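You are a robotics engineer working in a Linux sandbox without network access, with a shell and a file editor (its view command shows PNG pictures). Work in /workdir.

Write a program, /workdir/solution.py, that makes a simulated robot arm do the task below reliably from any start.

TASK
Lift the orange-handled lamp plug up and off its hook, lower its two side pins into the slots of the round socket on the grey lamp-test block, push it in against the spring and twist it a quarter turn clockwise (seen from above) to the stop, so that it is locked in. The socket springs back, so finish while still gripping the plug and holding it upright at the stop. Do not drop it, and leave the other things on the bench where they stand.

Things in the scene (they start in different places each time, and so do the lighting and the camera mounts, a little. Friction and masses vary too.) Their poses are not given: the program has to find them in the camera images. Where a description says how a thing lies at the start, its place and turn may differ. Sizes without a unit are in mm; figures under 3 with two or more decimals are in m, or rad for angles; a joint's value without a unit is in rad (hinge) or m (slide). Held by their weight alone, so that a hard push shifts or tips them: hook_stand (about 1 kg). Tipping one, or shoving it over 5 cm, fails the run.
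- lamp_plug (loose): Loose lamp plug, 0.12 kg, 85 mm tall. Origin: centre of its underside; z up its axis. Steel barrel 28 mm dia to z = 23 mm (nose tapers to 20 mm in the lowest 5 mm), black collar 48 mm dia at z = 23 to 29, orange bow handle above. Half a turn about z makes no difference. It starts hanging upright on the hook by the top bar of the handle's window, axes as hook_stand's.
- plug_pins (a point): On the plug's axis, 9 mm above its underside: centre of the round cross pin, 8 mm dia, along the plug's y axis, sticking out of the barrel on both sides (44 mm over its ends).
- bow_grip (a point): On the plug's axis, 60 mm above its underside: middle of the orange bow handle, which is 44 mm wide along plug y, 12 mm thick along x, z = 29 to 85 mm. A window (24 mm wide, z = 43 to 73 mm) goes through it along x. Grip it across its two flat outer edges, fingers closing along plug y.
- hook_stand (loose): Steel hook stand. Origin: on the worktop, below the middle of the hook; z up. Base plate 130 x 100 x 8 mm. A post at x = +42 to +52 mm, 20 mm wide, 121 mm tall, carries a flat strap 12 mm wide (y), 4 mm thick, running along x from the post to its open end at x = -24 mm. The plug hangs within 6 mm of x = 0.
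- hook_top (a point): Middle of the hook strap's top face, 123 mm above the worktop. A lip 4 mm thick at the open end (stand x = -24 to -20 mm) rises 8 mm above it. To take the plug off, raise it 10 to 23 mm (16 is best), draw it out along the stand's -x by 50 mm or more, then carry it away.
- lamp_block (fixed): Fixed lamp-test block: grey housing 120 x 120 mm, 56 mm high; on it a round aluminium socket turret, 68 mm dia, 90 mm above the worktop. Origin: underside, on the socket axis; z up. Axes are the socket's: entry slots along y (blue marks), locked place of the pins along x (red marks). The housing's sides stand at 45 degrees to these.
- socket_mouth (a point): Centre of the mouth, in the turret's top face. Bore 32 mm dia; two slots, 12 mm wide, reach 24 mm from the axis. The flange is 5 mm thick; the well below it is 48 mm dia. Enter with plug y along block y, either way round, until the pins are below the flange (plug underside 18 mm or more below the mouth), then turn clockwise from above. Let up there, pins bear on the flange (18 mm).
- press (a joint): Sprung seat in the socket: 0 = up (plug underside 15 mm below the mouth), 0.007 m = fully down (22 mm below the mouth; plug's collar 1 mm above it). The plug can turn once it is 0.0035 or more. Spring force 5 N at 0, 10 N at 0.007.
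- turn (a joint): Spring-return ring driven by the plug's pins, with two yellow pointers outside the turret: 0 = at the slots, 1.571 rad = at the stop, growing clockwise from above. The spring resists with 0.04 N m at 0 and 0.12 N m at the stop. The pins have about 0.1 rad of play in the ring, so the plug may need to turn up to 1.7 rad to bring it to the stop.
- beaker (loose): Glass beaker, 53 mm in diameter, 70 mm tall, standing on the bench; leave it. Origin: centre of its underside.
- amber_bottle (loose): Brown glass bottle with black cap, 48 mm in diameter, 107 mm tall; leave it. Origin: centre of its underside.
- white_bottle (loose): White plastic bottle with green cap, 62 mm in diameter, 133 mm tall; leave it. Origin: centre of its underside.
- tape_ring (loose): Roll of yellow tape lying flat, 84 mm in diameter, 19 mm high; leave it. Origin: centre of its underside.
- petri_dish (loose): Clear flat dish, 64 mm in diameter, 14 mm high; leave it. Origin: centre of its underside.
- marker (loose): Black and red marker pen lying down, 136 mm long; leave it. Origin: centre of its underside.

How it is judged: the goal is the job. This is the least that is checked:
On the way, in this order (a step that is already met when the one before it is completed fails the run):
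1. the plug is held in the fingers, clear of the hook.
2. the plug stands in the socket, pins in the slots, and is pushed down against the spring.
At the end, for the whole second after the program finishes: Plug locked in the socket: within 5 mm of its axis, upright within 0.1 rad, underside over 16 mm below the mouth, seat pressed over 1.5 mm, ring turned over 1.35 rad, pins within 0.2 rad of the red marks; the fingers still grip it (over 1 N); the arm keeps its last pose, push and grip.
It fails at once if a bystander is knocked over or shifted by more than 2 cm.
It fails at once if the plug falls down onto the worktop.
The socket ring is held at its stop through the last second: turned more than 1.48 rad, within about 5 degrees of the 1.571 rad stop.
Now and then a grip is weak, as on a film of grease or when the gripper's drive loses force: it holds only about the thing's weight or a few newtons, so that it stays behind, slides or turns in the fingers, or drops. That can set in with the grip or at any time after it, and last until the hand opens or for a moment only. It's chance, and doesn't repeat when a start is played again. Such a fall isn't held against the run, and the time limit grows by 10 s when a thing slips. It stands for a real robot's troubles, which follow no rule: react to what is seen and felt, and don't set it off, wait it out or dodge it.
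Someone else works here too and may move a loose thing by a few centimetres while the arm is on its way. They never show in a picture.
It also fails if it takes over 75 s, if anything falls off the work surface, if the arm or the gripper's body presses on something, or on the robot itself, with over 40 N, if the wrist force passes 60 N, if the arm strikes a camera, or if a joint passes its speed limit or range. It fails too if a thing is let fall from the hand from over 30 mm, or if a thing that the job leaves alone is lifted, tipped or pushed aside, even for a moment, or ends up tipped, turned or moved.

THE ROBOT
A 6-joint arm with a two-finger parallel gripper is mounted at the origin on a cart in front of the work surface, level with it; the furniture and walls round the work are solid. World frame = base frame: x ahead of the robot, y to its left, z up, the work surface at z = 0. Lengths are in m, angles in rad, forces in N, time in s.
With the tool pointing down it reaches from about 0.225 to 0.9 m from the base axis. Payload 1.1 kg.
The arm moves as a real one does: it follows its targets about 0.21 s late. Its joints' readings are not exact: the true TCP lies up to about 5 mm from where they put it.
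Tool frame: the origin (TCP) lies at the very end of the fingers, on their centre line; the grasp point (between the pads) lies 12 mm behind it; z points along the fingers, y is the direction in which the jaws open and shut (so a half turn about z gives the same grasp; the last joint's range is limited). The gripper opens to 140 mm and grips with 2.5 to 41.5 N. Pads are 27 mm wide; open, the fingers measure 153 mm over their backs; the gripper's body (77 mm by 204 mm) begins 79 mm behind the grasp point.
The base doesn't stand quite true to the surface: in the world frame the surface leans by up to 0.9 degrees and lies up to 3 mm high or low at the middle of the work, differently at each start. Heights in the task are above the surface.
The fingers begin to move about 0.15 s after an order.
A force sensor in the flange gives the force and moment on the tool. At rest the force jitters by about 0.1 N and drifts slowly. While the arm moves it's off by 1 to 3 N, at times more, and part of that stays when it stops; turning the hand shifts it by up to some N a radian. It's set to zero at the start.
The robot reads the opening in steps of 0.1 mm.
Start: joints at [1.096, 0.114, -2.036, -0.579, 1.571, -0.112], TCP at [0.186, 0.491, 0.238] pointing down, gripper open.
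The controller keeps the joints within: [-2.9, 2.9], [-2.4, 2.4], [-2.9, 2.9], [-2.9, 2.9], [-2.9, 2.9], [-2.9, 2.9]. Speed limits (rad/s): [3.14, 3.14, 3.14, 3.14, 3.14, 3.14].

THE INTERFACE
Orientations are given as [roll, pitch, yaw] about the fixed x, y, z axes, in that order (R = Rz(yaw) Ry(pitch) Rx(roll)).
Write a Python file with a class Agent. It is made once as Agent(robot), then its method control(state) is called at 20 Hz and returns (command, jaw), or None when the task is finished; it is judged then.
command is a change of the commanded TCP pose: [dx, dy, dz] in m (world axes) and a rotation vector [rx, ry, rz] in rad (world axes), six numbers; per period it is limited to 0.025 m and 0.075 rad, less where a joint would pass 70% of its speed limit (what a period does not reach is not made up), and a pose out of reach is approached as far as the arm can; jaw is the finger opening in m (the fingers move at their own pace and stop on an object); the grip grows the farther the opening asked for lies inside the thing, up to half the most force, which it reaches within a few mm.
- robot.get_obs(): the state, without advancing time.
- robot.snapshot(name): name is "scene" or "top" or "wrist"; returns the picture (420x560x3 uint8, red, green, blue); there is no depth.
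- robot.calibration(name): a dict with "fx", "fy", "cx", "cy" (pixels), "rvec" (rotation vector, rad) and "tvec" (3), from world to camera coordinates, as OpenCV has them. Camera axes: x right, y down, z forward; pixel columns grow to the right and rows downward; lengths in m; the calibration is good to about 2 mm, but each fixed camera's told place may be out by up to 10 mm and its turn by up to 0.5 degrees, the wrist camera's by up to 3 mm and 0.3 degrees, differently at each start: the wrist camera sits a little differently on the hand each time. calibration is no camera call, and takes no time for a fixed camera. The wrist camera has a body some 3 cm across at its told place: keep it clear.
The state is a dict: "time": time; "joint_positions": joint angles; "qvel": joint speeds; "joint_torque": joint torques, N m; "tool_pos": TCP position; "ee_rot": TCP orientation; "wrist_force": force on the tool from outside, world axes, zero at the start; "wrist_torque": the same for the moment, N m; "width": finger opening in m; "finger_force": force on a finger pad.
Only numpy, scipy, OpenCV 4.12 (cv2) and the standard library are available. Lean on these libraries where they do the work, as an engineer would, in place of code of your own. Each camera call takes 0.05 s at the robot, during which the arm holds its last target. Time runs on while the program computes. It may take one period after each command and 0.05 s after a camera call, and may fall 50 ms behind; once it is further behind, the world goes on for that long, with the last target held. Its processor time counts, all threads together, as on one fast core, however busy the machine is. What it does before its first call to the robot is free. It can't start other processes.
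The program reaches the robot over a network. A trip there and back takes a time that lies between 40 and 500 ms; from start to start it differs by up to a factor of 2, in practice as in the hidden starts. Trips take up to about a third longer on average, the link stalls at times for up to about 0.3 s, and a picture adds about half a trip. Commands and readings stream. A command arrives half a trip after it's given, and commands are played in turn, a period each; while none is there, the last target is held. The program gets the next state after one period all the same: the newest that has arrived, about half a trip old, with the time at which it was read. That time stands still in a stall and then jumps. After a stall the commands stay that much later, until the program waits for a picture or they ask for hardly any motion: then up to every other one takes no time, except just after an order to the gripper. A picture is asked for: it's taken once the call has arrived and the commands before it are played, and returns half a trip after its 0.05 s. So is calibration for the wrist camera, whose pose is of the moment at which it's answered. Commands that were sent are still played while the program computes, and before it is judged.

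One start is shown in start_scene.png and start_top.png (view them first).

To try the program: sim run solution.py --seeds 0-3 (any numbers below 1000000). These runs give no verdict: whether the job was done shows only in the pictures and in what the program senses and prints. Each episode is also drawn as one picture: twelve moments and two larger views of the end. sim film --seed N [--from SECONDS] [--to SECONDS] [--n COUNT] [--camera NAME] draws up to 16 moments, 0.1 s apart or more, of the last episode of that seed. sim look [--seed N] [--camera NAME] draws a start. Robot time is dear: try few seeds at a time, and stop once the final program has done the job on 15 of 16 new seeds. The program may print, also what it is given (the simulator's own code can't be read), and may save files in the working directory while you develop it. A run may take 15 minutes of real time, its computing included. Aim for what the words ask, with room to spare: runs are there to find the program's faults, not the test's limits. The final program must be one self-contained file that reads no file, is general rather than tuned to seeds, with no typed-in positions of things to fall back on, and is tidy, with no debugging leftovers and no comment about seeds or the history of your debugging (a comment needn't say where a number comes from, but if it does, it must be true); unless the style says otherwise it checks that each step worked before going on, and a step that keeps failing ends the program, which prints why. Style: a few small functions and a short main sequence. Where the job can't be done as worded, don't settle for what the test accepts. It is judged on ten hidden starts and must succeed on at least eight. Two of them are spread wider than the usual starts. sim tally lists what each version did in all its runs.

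```bash
cd /workdir; ls -la; sim --help; nproc; python3 -c "import cv2,scipy,numpy;print(cv2.__version__,scipy.__version__,numpy.__version__)"
```

View /workdir/start_scene.png

View /workdir/start_top.png

```text
total 652
drwxr-xr-x  3 agent agent   4096 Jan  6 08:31 .
drwxr-xr-x 23 root  root    4096 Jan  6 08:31 ..
drwxr-xr-x  2 agent agent   4096 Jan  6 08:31 pics
-rw-r--r--  1 agent agent 354484 Jan  1  1970 start_scene.png
-rw-r--r--  1 agent agent 298743 Jan  1  1970 start_top.png
usage: sim [-h] {run,look,film,tally} ...

positional arguments:
  {run,look,film,tally}

options:
  -h, --help            show this help message and exit
4
4.12.0 1.16.1 2.3.5
```

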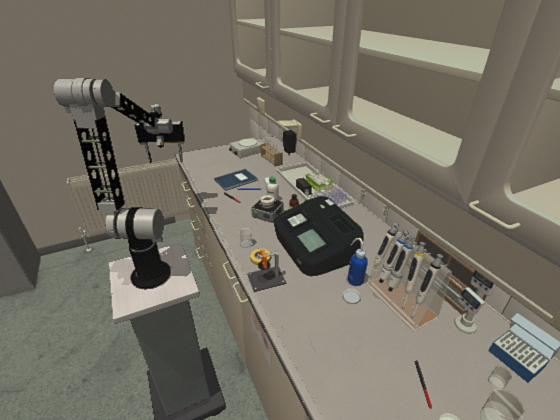

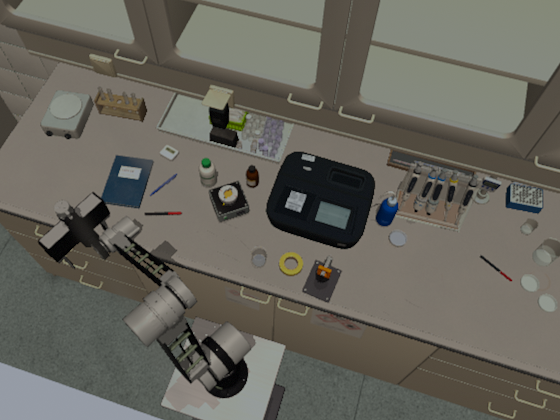

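```bash
cd /workdir; for c in run look film tally; do sim $c --help; done; ls pics; sim look --seed 1; sim look --seed 2 --camera top; sim look --seed 2 --camera wrist; ls pics
```

```text
usage: sim run [-h] [--seeds SEEDS] [--film] program

positional arguments:
  program

options:
  -h, --help     show this help message and exit
  --seeds SEEDS
  --film
usage: sim look [-h] [--seed SEED] [--camera CAMERA]

options:
  -h, --help       show this help message and exit
  --seed SEED
  --camera CAMERA
usage: sim film [-h] [--seed SEED] [--from START] [--to STOP] [--n N]
                [--camera CAMERA]

options:
  -h, --help       show this help message and exit
  --seed SEED
  --from START
  --to STOP
  --n N
  --camera CAMERA
usage: sim tally [-h] [program]

positional arguments:
  program

options:
  -h, --help  show this help message and exit
picture: /workdir/pics/look_1.png
picture: /workdir/pics/look_2.png
picture: /workdir/pics/look_3.png
look_1.png
look_2.png
look_3.png
```

View /workdir/pics/look_1.png

View /workdir/pics/look_2.png

View /workdir/pics/look_3.png

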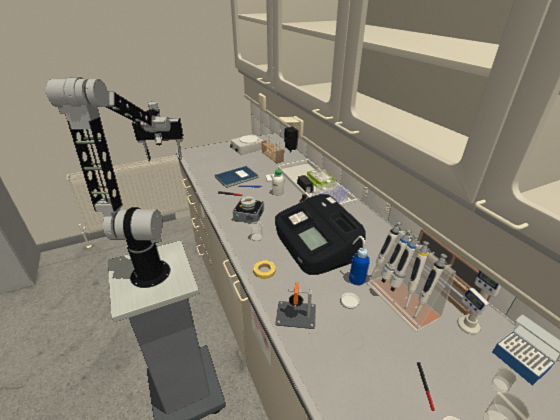

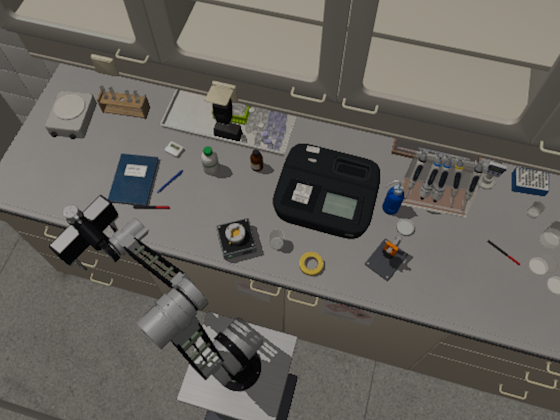

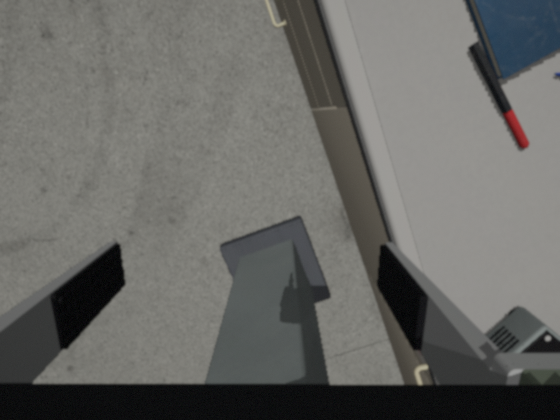

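```bash
cd /workdir; mkdir -p dev data; cat > dev/probe.py <<'E'
import numpy as np, cv2, pickle, time, os
from scipy.spatial.transform import Rotation as Rot
np.set_printoptions(precision=4,suppress=True)
class Agent:
    def __init__(s,robot):
        s.r=robot; s.n=0
        o=robot.get_obs(); print(o)
        d={'obs':o}
        for c in ['scene','top','wrist']:
            k=robot.calibration(c); print(c,k)
            im=robot.snapshot(c); d[c]=(im,k)
            R=Rot.from_rotvec(np.ravel(k['rvec'])).as_matrix(); p=-R.T@np.ravel(k['tvec']); print('pos',p,'R',R.T, robot.get_obs()['time'])
        Rt=Rot.from_euler('xyz',o['ee_rot']).as_matrix()
        print('tool R',Rt); print('cam in tool',Rt.T@(p-o['tool_pos']),Rt.T@R.T)
        pickle.dump(d,open('data/probe_%d.pkl'%(time.time()*1000),'wb'))
    def control(s,st):
        s.n+=1
        print(s.n,round(st['time'],3),np.array(st['tool_pos']),np.array(st['wrist_force']),st['width'])
        if s.n>30: return None
        return ([0,0,0.005 if s.n<=10 else 0,0,0,0],0.14 if s.n<10 else 0.08)
E
sim run dev/probe.py --seeds 0-1; ls data
```

```text
seed 0: ran (3.79 s)
  peaks (forces smoothed over 0.04 s; joint_speed as a share of its limit): {'wrist_N': 0.52, 'joint_speed': 0.08}
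  printed:
    {'time': 0.0, 'joint_positions': array([ 1.096 ,  0.1145, -2.037 , -0.5778,  1.5708, -0.112 ]), 'qvel': array([ 0.0008, -0.0006, -0.0011, -0.0008, -0.0016,  0.    ]), 'joint_torque': array([  0.0098, -12.7462,  10.2284,  -2.1917,  -0.016 ,   0.0191]), 'tool_pos': array([0.186 , 0.4901, 0.2374]), 'ee_rot': array([-3.1413,  0.0029,  1.208 ]), 'wrist_force': array([0., 0., 0.]), 'wrist_torque': array([-0.0001, -0.0012,  0.0007]), 'finger_force': 0.0, 'width': 0.13968}
    scene {'fx': 335.87746829086336, 'fy': 335.87746829086336, 'cx': 279.3073421323792, 'cy': 211.6104383488295, 'rvec': array([ 2.1088, -0.4929,  0.2182]), 'tvec': array([-0.4777,  0.2415,  1.3343])}
    pos [ 0.0432 -1.1008  0.9236] R [[ 0.9038 -0.2619  0.3386]
     [-0.4267 -0.489   0.7608]
     [-0.0337 -0.832  -0.5537]] 0.175
    top {'fx': 543.055083428693, 'fy': 543.055083428693, 'cx': 272.88646974329214, 'cy': 205.9585928272905, 'rvec': array([ 2.19  , -1.6186,  0.3908]), 'tvec': array([-0.1227,  0.5442,  1.7349])}
    pos [-0.2687 -0.2232  1.7886] R [[ 0.2949 -0.8474  0.4416]
     [-0.9555 -0.2585  0.1422]
     [-0.0063 -0.4638 -0.8859]] 0.425
    wrist {'fx': 340.47717833718497, 'fy': 340.47717833718497, 'cx': 279.193974111235, 'cy': 208.0438466809674, 'rvec': array([-2.8275,  0.5183,  0.0712]), 'tvec': array([-0.0164,  0.4693,  0.5549])}
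    pos [0.2286 0.5556 0.4092] R [[ 0.935  -0.3417 -0.0952]
     [-0.3547 -0.901  -0.2498]
     [-0.0004  0.2674 -0.9636]] 0.8167
    tool R [[ 0.3549  0.9349 -0.0013]
     [ 0.9349 -0.3549 -0.0026]
     [-0.0029 -0.0003 -1.    ]]
    cam in tool [ 0.0758  0.0165 -0.1721] [[ 0.0002 -0.9644 -0.2646]
     [ 1.      0.0002 -0.0001]
     [ 0.0001 -0.2646  0.9644]]
    1 0.817 [0.1859 0.4901 0.2374] [-0.0635 -0.2564 -0.0732] 0.13968
    2 0.858 [0.186  0.4901 0.2374] [-0.013  -0.2457  0.0778] 0.13968
    3 0.925 [0.1859 0.4901 0.2374] [-0.0009 -0.0241 -0.0707] 0.13968
    4 0.958 [0.186  0.4901 0.2374] [-0.105  -0.0153  0.2385] 0.13968
    5 1.033 [0.186  0.4901 0.2374] [0.0609 0.0568 0.0025] 0.13968
    6 1.058 [0.1859 0.49   0.2375] [-0.1119  0.0666 -0.4384] 0.13968
    7 1.108 [0.1858 0.4898 0.2385] [ 0.0509  0.0939 -1.1289] 0.13968
    8 1.175 [0.1858 0.4899 0.2421] [-0.0476 -0.3418 -0.8163] 0.13968
    9 1.233 [0.186  0.4903 0.247 ] [-0.0461 -0.0905 -1.0325] 0.13968
    10 1.283 [0.1862 0.4906 0.2518] [-0.7904  0.1181  0.1156] 0.13968
    11 1.308 [0.1863 0.4908 0.2541] [-1.2161  0.5163 -0.3619] 0.13968
    12 1.375 [0.1864 0.491  0.2598] [-0.2902  0.6782 -1.2625] 0.13968
    13 1.433 [0.1863 0.4909 0.2645] [-0.0282 -0.1672 -0.6233] 0.13968
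    14 1.475 [0.1863 0.4909 0.2681] [-0.2962  0.2119 -0.6046] 0.13968
    15 1.533 [0.1863 0.4909 0.2735] [-0.9126  0.4091 -0.612 ] 0.13968
    16 1.558 [0.1864 0.4909 0.2758] [-0.8535  0.3932 -0.4221] 0.13968
    17 1.633 [0.1865 0.4912 0.2821] [0.1702 0.0202 0.5097] 0.13608
    18 1.658 [0.1866 0.4913 0.2836] [ 0.4104  0.5177 -0.1153] 0.132192
    19 1.717 [0.1865 0.4912 0.2859] [-0.0208  0.6408 -0.3504] 0.12124800000000001
    20 1.775 [0.1864 0.491  0.2869] [-0.0204  0.7016 -0.7364] 0.10900800000000001
    21 1.825 [0.1863 0.4909 0.2872] [ 0.2426  0.1906 -0.5575] 0.098208
    22 1.858 [0.1863 0.4908 0.2874] [ 0.0977 -0.1068 -0.7743] 0.091008
    23 1.9 [0.1863 0.4907 0.2875] [ 0.3011  0.3707 -0.8049] 0.084528
    24 1.958 [0.1862 0.4907 0.2877] [ 0.3226  0.2351 -0.8729] 0.08136
    25 2.008 [0.1862 0.4907 0.2878] [ 0.326   0.4503 -0.8104] 0.080496
    26 2.058 [0.1863 0.4907 0.2879] [ 0.2749  0.5586 -0.9414] 0.080208
    27 2.1 [0.1863 0.4907 0.288 ] [ 0.1234  0.4038 -0.9865] 0.080064
    28 2.183 [0.1863 0.4908 0.2882] [ 0.0113  0.6849 -1.05  ] 0.080064
    29 2.208 [0.1863 0.4908 0.2882] [-0.2225  0.6618 -1.0606] 0.080064
    30 2.258 [0.1863 0.4908 0.2883] [ 0.0332  0.5433 -1.1252] 0.080064
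    31 2.333 [0.1863 0.4908 0.2883] [ 0.0792  0.821  -1.126 ] 0.080064
seed 1: ran (3.83 s)
  peaks (forces smoothed over 0.04 s; joint_speed as a share of its limit): {'wrist_N': 0.46, 'joint_speed': 0.09}
  printed:
    {'time': 0.0, 'joint_positions': array([ 1.096 ,  0.1138, -2.037 , -0.5778,  1.5708, -0.112 ]), 'qvel': array([-0.0002,  0.0002, -0.0014,  0.0003,  0.0016,  0.0011]), 'joint_torque': array([ -0.1148, -14.5041,  10.34  ,  -2.1971,   0.0309,   0.0444]), 'tool_pos': array([0.1859, 0.4901, 0.2377]), 'ee_rot': array([-3.1413,  0.0022,  1.208 ]), 'wrist_force': array([0., 0., 0.]), 'wrist_torque': array([0.0134, 0.0089, 0.005 ]), 'finger_force': 0.0, 'width': 0.13968}
    scene {'fx': 335.87746829086336, 'fy': 335.87746829086336, 'cx': 279.3073421323792, 'cy': 211.6104383488295, 'rvec': array([ 2.1265, -0.4785,  0.2344]), 'tvec': array([-0.5059,  0.247 ,  1.3097])}
    pos [ 0.0724 -1.0728  0.936 ] R [[ 0.9065 -0.2481  0.3416]
     [-0.4219 -0.5069  0.7517]
     [-0.0133 -0.8256 -0.5641]] 0.1917
    top {'fx': 543.055083428693, 'fy': 543.055083428693, 'cx': 272.88646974329214, 'cy': 205.9585928272905, 'rvec': array([ 2.1915, -1.6553,  0.3608]), 'tvec': array([-0.1055,  0.5129,  1.7441])}
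    pos [-0.2522 -0.216   1.7905] R [[ 0.2774 -0.866   0.4161]
     [-0.9606 -0.2419  0.1369]
     [-0.0179 -0.4376 -0.899 ]] 0.4167
    wrist {'fx': 340.47717833718497, 'fy': 340.47717833718497, 'cx': 279.193974111235, 'cy': 208.0438466809674, 'rvec': array([-2.8281,  0.5184,  0.071 ]), 'tvec': array([-0.0164,  0.4694,  0.555 ])}
    pos [0.2285 0.5555 0.4096] R [[ 0.935  -0.3418 -0.095 ]
     [-0.3547 -0.9011 -0.2492]
     [-0.0004  0.2667 -0.9638]] 0.825
    tool R [[ 0.3549  0.9349 -0.001 ]
     [ 0.9349 -0.3549 -0.002 ]
     [-0.0022 -0.0003 -1.    ]]
    cam in tool [ 0.0758  0.0165 -0.1721] [[ 0.0002 -0.9644 -0.2646]
     [ 1.      0.0002 -0.0001]
     [ 0.0001 -0.2646  0.9644]]
    1 0.825 [0.1859 0.4901 0.2377] [-0.0421 -0.0507 -0.0123] 0.13968
    2 0.9 [0.1859 0.4901 0.2377] [-0.031  -0.0426 -0.0201] 0.13968
    3 0.95 [0.1859 0.4901 0.2377] [ 0.01   -0.0885 -0.0267] 0.13968
    4 0.992 [0.1859 0.4901 0.2377] [-0.0498 -0.0065 -0.2678] 0.13968
    5 1.05 [0.1859 0.4901 0.2377] [ 0.0165 -0.0207 -0.093 ] 0.13968
    6 1.1 [0.1859 0.49   0.238 ] [-0.1715 -0.0692 -0.3595] 0.13968
    7 1.15 [0.1858 0.4899 0.2391] [-0.1071  0.1059 -1.097 ] 0.13968
    8 1.192 [0.1858 0.4898 0.2409] [-0.1158  0.3861 -0.7702] 0.13968
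    9 1.242 [0.1859 0.49   0.2442] [ 0.1472  0.4363 -0.8553] 0.13968
    10 1.292 [0.1861 0.4903 0.2484] [0.0569 0.4039 0.438 ] 0.13968
    11 1.325 [0.1862 0.4905 0.2515] [0.3533 0.42   0.112 ] 0.13968
    12 1.4 [0.1863 0.4908 0.2587] [ 0.5735  0.1374 -0.3335] 0.13968
    13 1.45 [0.1864 0.4909 0.2636] [ 0.815   0.6701 -0.7741] 0.13968
    14 1.467 [0.1864 0.4909 0.2652] [ 0.4237  0.663  -0.9264] 0.13968
    15 1.533 [0.1864 0.491  0.2717] [ 0.0614  0.9181 -0.1162] 0.13968
    16 1.6 [0.1864 0.4911 0.2781] [-0.0733  0.9036 -0.8418] 0.13968
    17 1.65 [0.1865 0.4913 0.2821] [-0.2545  0.8608  0.1388] 0.13608
    18 1.7 [0.1866 0.4913 0.2847] [-0.0483 -0.0005 -0.0699] 0.127728
    19 1.725 [0.1865 0.4913 0.2856] [-0.0803  0.119  -0.0116] 0.122832
    20 1.775 [0.1864 0.4911 0.2866] [-0.2186  0.3136 -0.2612] 0.11246400000000001
    21 1.808 [0.1864 0.491  0.287 ] [-0.3053  0.527  -0.2765] 0.105408
    22 1.9 [0.1863 0.4907 0.2874] [ 0.0614  0.1493 -0.3175] 0.0864
    23 1.95 [0.1862 0.4907 0.2876] [ 0.0557  0.2737 -0.3238] 0.082224
    24 2.0 [0.1862 0.4907 0.2877] [-0.0235  0.2158 -0.1164] 0.08078400000000001
    25 2.042 [0.1862 0.4907 0.2878] [-0.1202  0.4648 -0.1039] 0.080352
    26 2.1 [0.1863 0.4907 0.288 ] [ 0.0088  0.284  -0.0439] 0.080064
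    27 2.15 [0.1863 0.4907 0.2881] [-0.1627  0.2771 -0.4083] 0.080064
    28 2.2 [0.1863 0.4908 0.2882] [-0.069   0.1048 -0.5348] 0.080064
    29 2.25 [0.1863 0.4908 0.2883] [-0.0094  0.1846 -0.4582] 0.080064
    30 2.3 [0.1863 0.4908 0.2883] [ 0.1136  0.3938 -0.5297] 0.080064
    31 2.35 [0.1863 0.4908 0.2883] [-0.0737  0.2446 -0.5218] 0.080064
seed 0 drawn, picture: /workdir/pics/film_2_0.png
seed 1 drawn, picture: /workdir/pics/film_2_1.png
2 run
probe_1799224759060.pkl
probe_1799224759901.pkl
```

```bash
cd /workdir; for s in 3 4 5 6 7 8 9 10; do sim look --seed $s --camera top; done; python3 -c "
import cv2,numpy as np
ims=[cv2.resize(cv2.imread('pics/look_%d.png'%i)[130:330,170:450],None,fx=2,fy=2,interpolation=cv2.INTER_CUBIC) for i in [2,4,5,6,7,8,9,10,11]]
cv2.imwrite('pics/m.png',np.vstack([np.hstack(ims[i*3:i*3+3]) for i in range(3)]))
"
```

View /workdir/pics/m.png

```text
picture: /workdir/pics/look_4.png
picture: /workdir/pics/look_5.png
picture: /workdir/pics/look_6.png
picture: /workdir/pics/look_7.png
picture: /workdir/pics/look_8.png
picture: /workdir/pics/look_9.png
picture: /workdir/pics/look_10.png
picture: /workdir/pics/look_11.png
```

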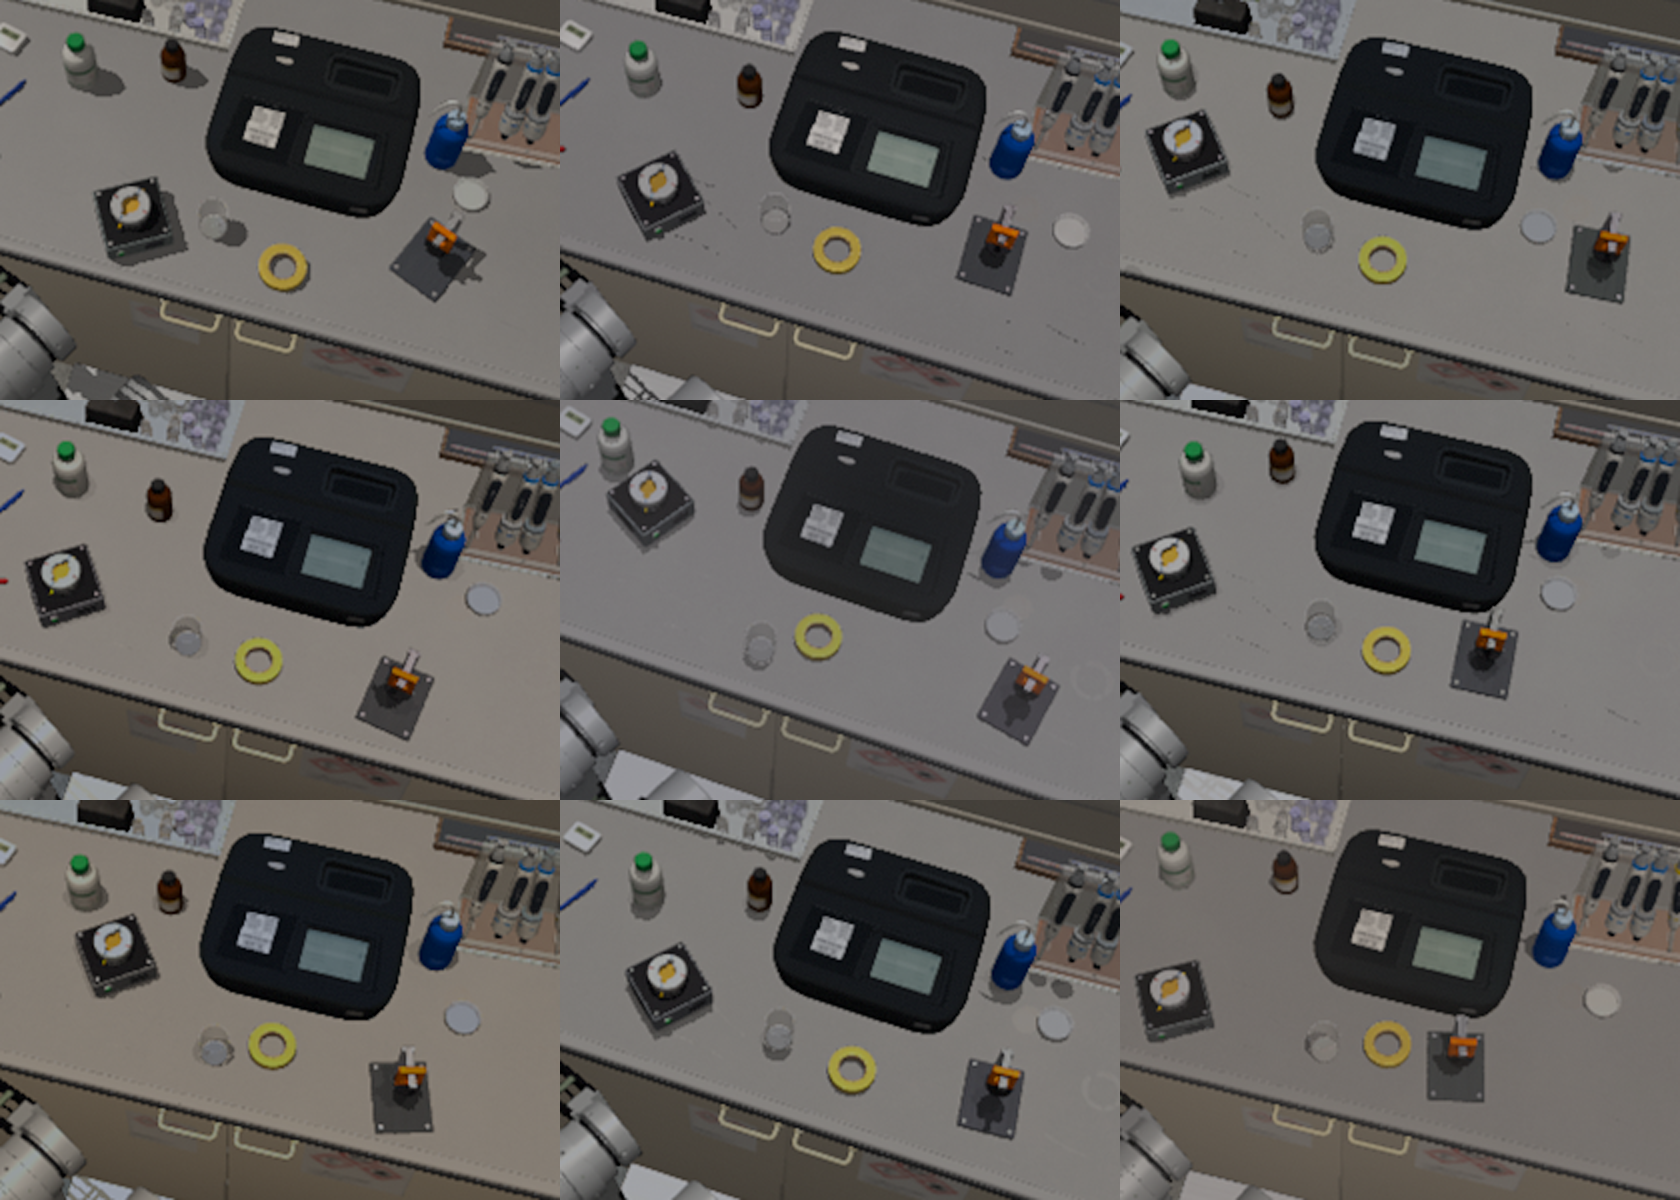

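```bash
cd /workdir; cat > dev/base.py <<'E'
import numpy as np, cv2, pickle, time
from scipy.spatial.transform import Rotation as Rot
np.set_printoptions(precision=4,suppress=True,linewidth=200)
class View:
    def __init__(s,im,k):
        s.im=im; s.K=np.array([[k['fx'],0,k['cx']],[0,k['fy'],k['cy']],[0,0,1.]])
        s.R=Rot.from_rotvec(np.ravel(k['rvec'])).as_matrix(); s.t=np.ravel(k['tvec']); s.pos=-s.R.T@s.t
    def project(s,P):
        q=(np.asarray(P)@s.R.T+s.t)@s.K.T; return q[...,:2]/q[...,2:]
    def plan(s,z,x0,y0,nx,ny,step):
        H=s.K@np.c_[s.R[:,0]*step,s.R[:,1]*step,s.R@[x0,y0,z]+s.t]
        return cv2.warpPerspective(s.im,H,(nx,ny),flags=cv2.INTER_LINEAR|cv2.WARP_INVERSE_MAP).astype(np.float32)
def coarse(v):
    st=.003;x0,y0=.25,-.6;nx,ny=180,400
    p=v.plan(.09,x0,y0,nx,ny,st); g=p.mean(2); yel=np.minimum(p[...,0],p[...,1])-p[...,2]
    r=np.hypot(*np.mgrid[-20:21,-20:21])*st
    f=lambda im,a,b: cv2.filter2D(im,-1,((r>=a)&(r<b)).astype(np.float32)/((r>=a)&(r<b)).sum())
    sc=np.minimum(f(p[...,2],.022,.032)-f(g,.040,.052),f(yel,0,.012)-f(yel,.025,.05))
    j,i=np.unravel_index(sc.argmax(),sc.shape); sock=np.array([x0+i*st,y0+j*st,.09]); s1=sc.max()
    p=v.plan(.125,x0,y0,nx,ny,st); o=np.clip(np.minimum(p[...,0]-p[...,1]-.0*p[...,0],2*(p[...,1]-p[...,2])),0,None)
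    sc=f(o,0,.02)-f(o,.035,.055)
    j,i=np.unravel_index(sc.argmax(),sc.shape); plug=np.array([x0+i*st,y0+j*st,.125])
    return sock,plug,s1,sc.max()
def down(yaw): return Rot.from_euler('xyz',[np.pi,0,yaw])
class Base:
    def __init__(s,robot):
        s.r=robot; s.st=robot.get_obs(); s.p=np.array(s.st['tool_pos']); s.R=Rot.from_euler('xyz',s.st['ee_rot']); s.jaw=.14
        s.g=s.main(); s.log=[]; s.pics=[]
    def control(s,st):
        s.st=st; s.log.append((dict(st),s.p.copy(),s.R.as_rotvec(),s.jaw))
        try: c=next(s.g)
        except StopIteration:
            pickle.dump((s.log,s.pics),open('data/%s_%d.pkl'%(s.name,time.time()*1000),'wb')); return None
        return (list(np.zeros(6) if c is None else c),s.jaw)
    def go(s,p,R=None,v=.25,w=.9):
        R=s.R if R is None else R
        d=np.array(p)-s.p; a=(R*s.R.inv()).as_rotvec()
        n=int(max(np.linalg.norm(d)/v,np.linalg.norm(a)/w,.2)*1.57/.05)+1
        for u in np.diff(.5-.5*np.cos(np.linspace(0,np.pi,n+1))):
            s.p=s.p+d*u; s.R=Rot.from_rotvec(a*u)*s.R
            yield np.r_[d*u,a*u]
    def wait(s,t):
        for _ in range(int(t/.05)): yield
    def snap(s,c,tag=''):
        im=s.r.snapshot(c); k=s.r.calibration(c); s.pics.append((tag,c,im,k,s.r.get_obs(),s.p.copy(),s.R.as_rotvec())); return View(im,k)
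E
cat dev/base.py > dev/c1.py; cat >> dev/c1.py <<'E'
class Agent(Base):
    name='c1'
    def main(s):
        sock,plug,a,b=coarse(s.snap('top')); s.snap('scene'); print(sock,plug,a,b)
        yield from s.go([.33,.33,.27],down(.6))
        for yaw,dz in [(.3,.13),(1.1,.13),(1.1,.065)]:
            yield from s.go(sock+[0,0,dz],down(yaw)); yield from s.wait(.6); s.snap('wrist','sock'); print(s.st['time'],s.st['tool_pos']-s.p,s.st['joint_positions'])
        yield from s.go(sock+[0,0,.16])
        yield from s.go([.42,0,.27],down(0))
        for dx,dz,yaw in [(0,.12,0),(-.08,.06,0),(0,.04,0),(0,.04,-1.2)]:
            yield from s.go(plug+[dx,0,dz],down(yaw)); yield from s.wait(.6); s.snap('wrist','plug'); print(s.st['time'],s.st['tool_pos']-s.p,s.st['joint_positions'])
        s.snap('top'); s.snap('scene')
E
python3 - <<'E'
import sys,glob,pickle; sys.path.insert(0,'dev')
from base import *
for f in glob.glob('data/probe*'):
    d=pickle.load(open(f,'rb')); print(coarse(View(*d['top'])))
E
```

```text
(array([0.538, 0.168, 0.09 ]), array([ 0.526, -0.408,  0.125]), np.float32(67.92724), np.float32(46.84888))
(array([0.478, 0.219, 0.09 ]), array([ 0.406, -0.402,  0.125]), np.float32(61.89299), np.float32(46.809628))
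```

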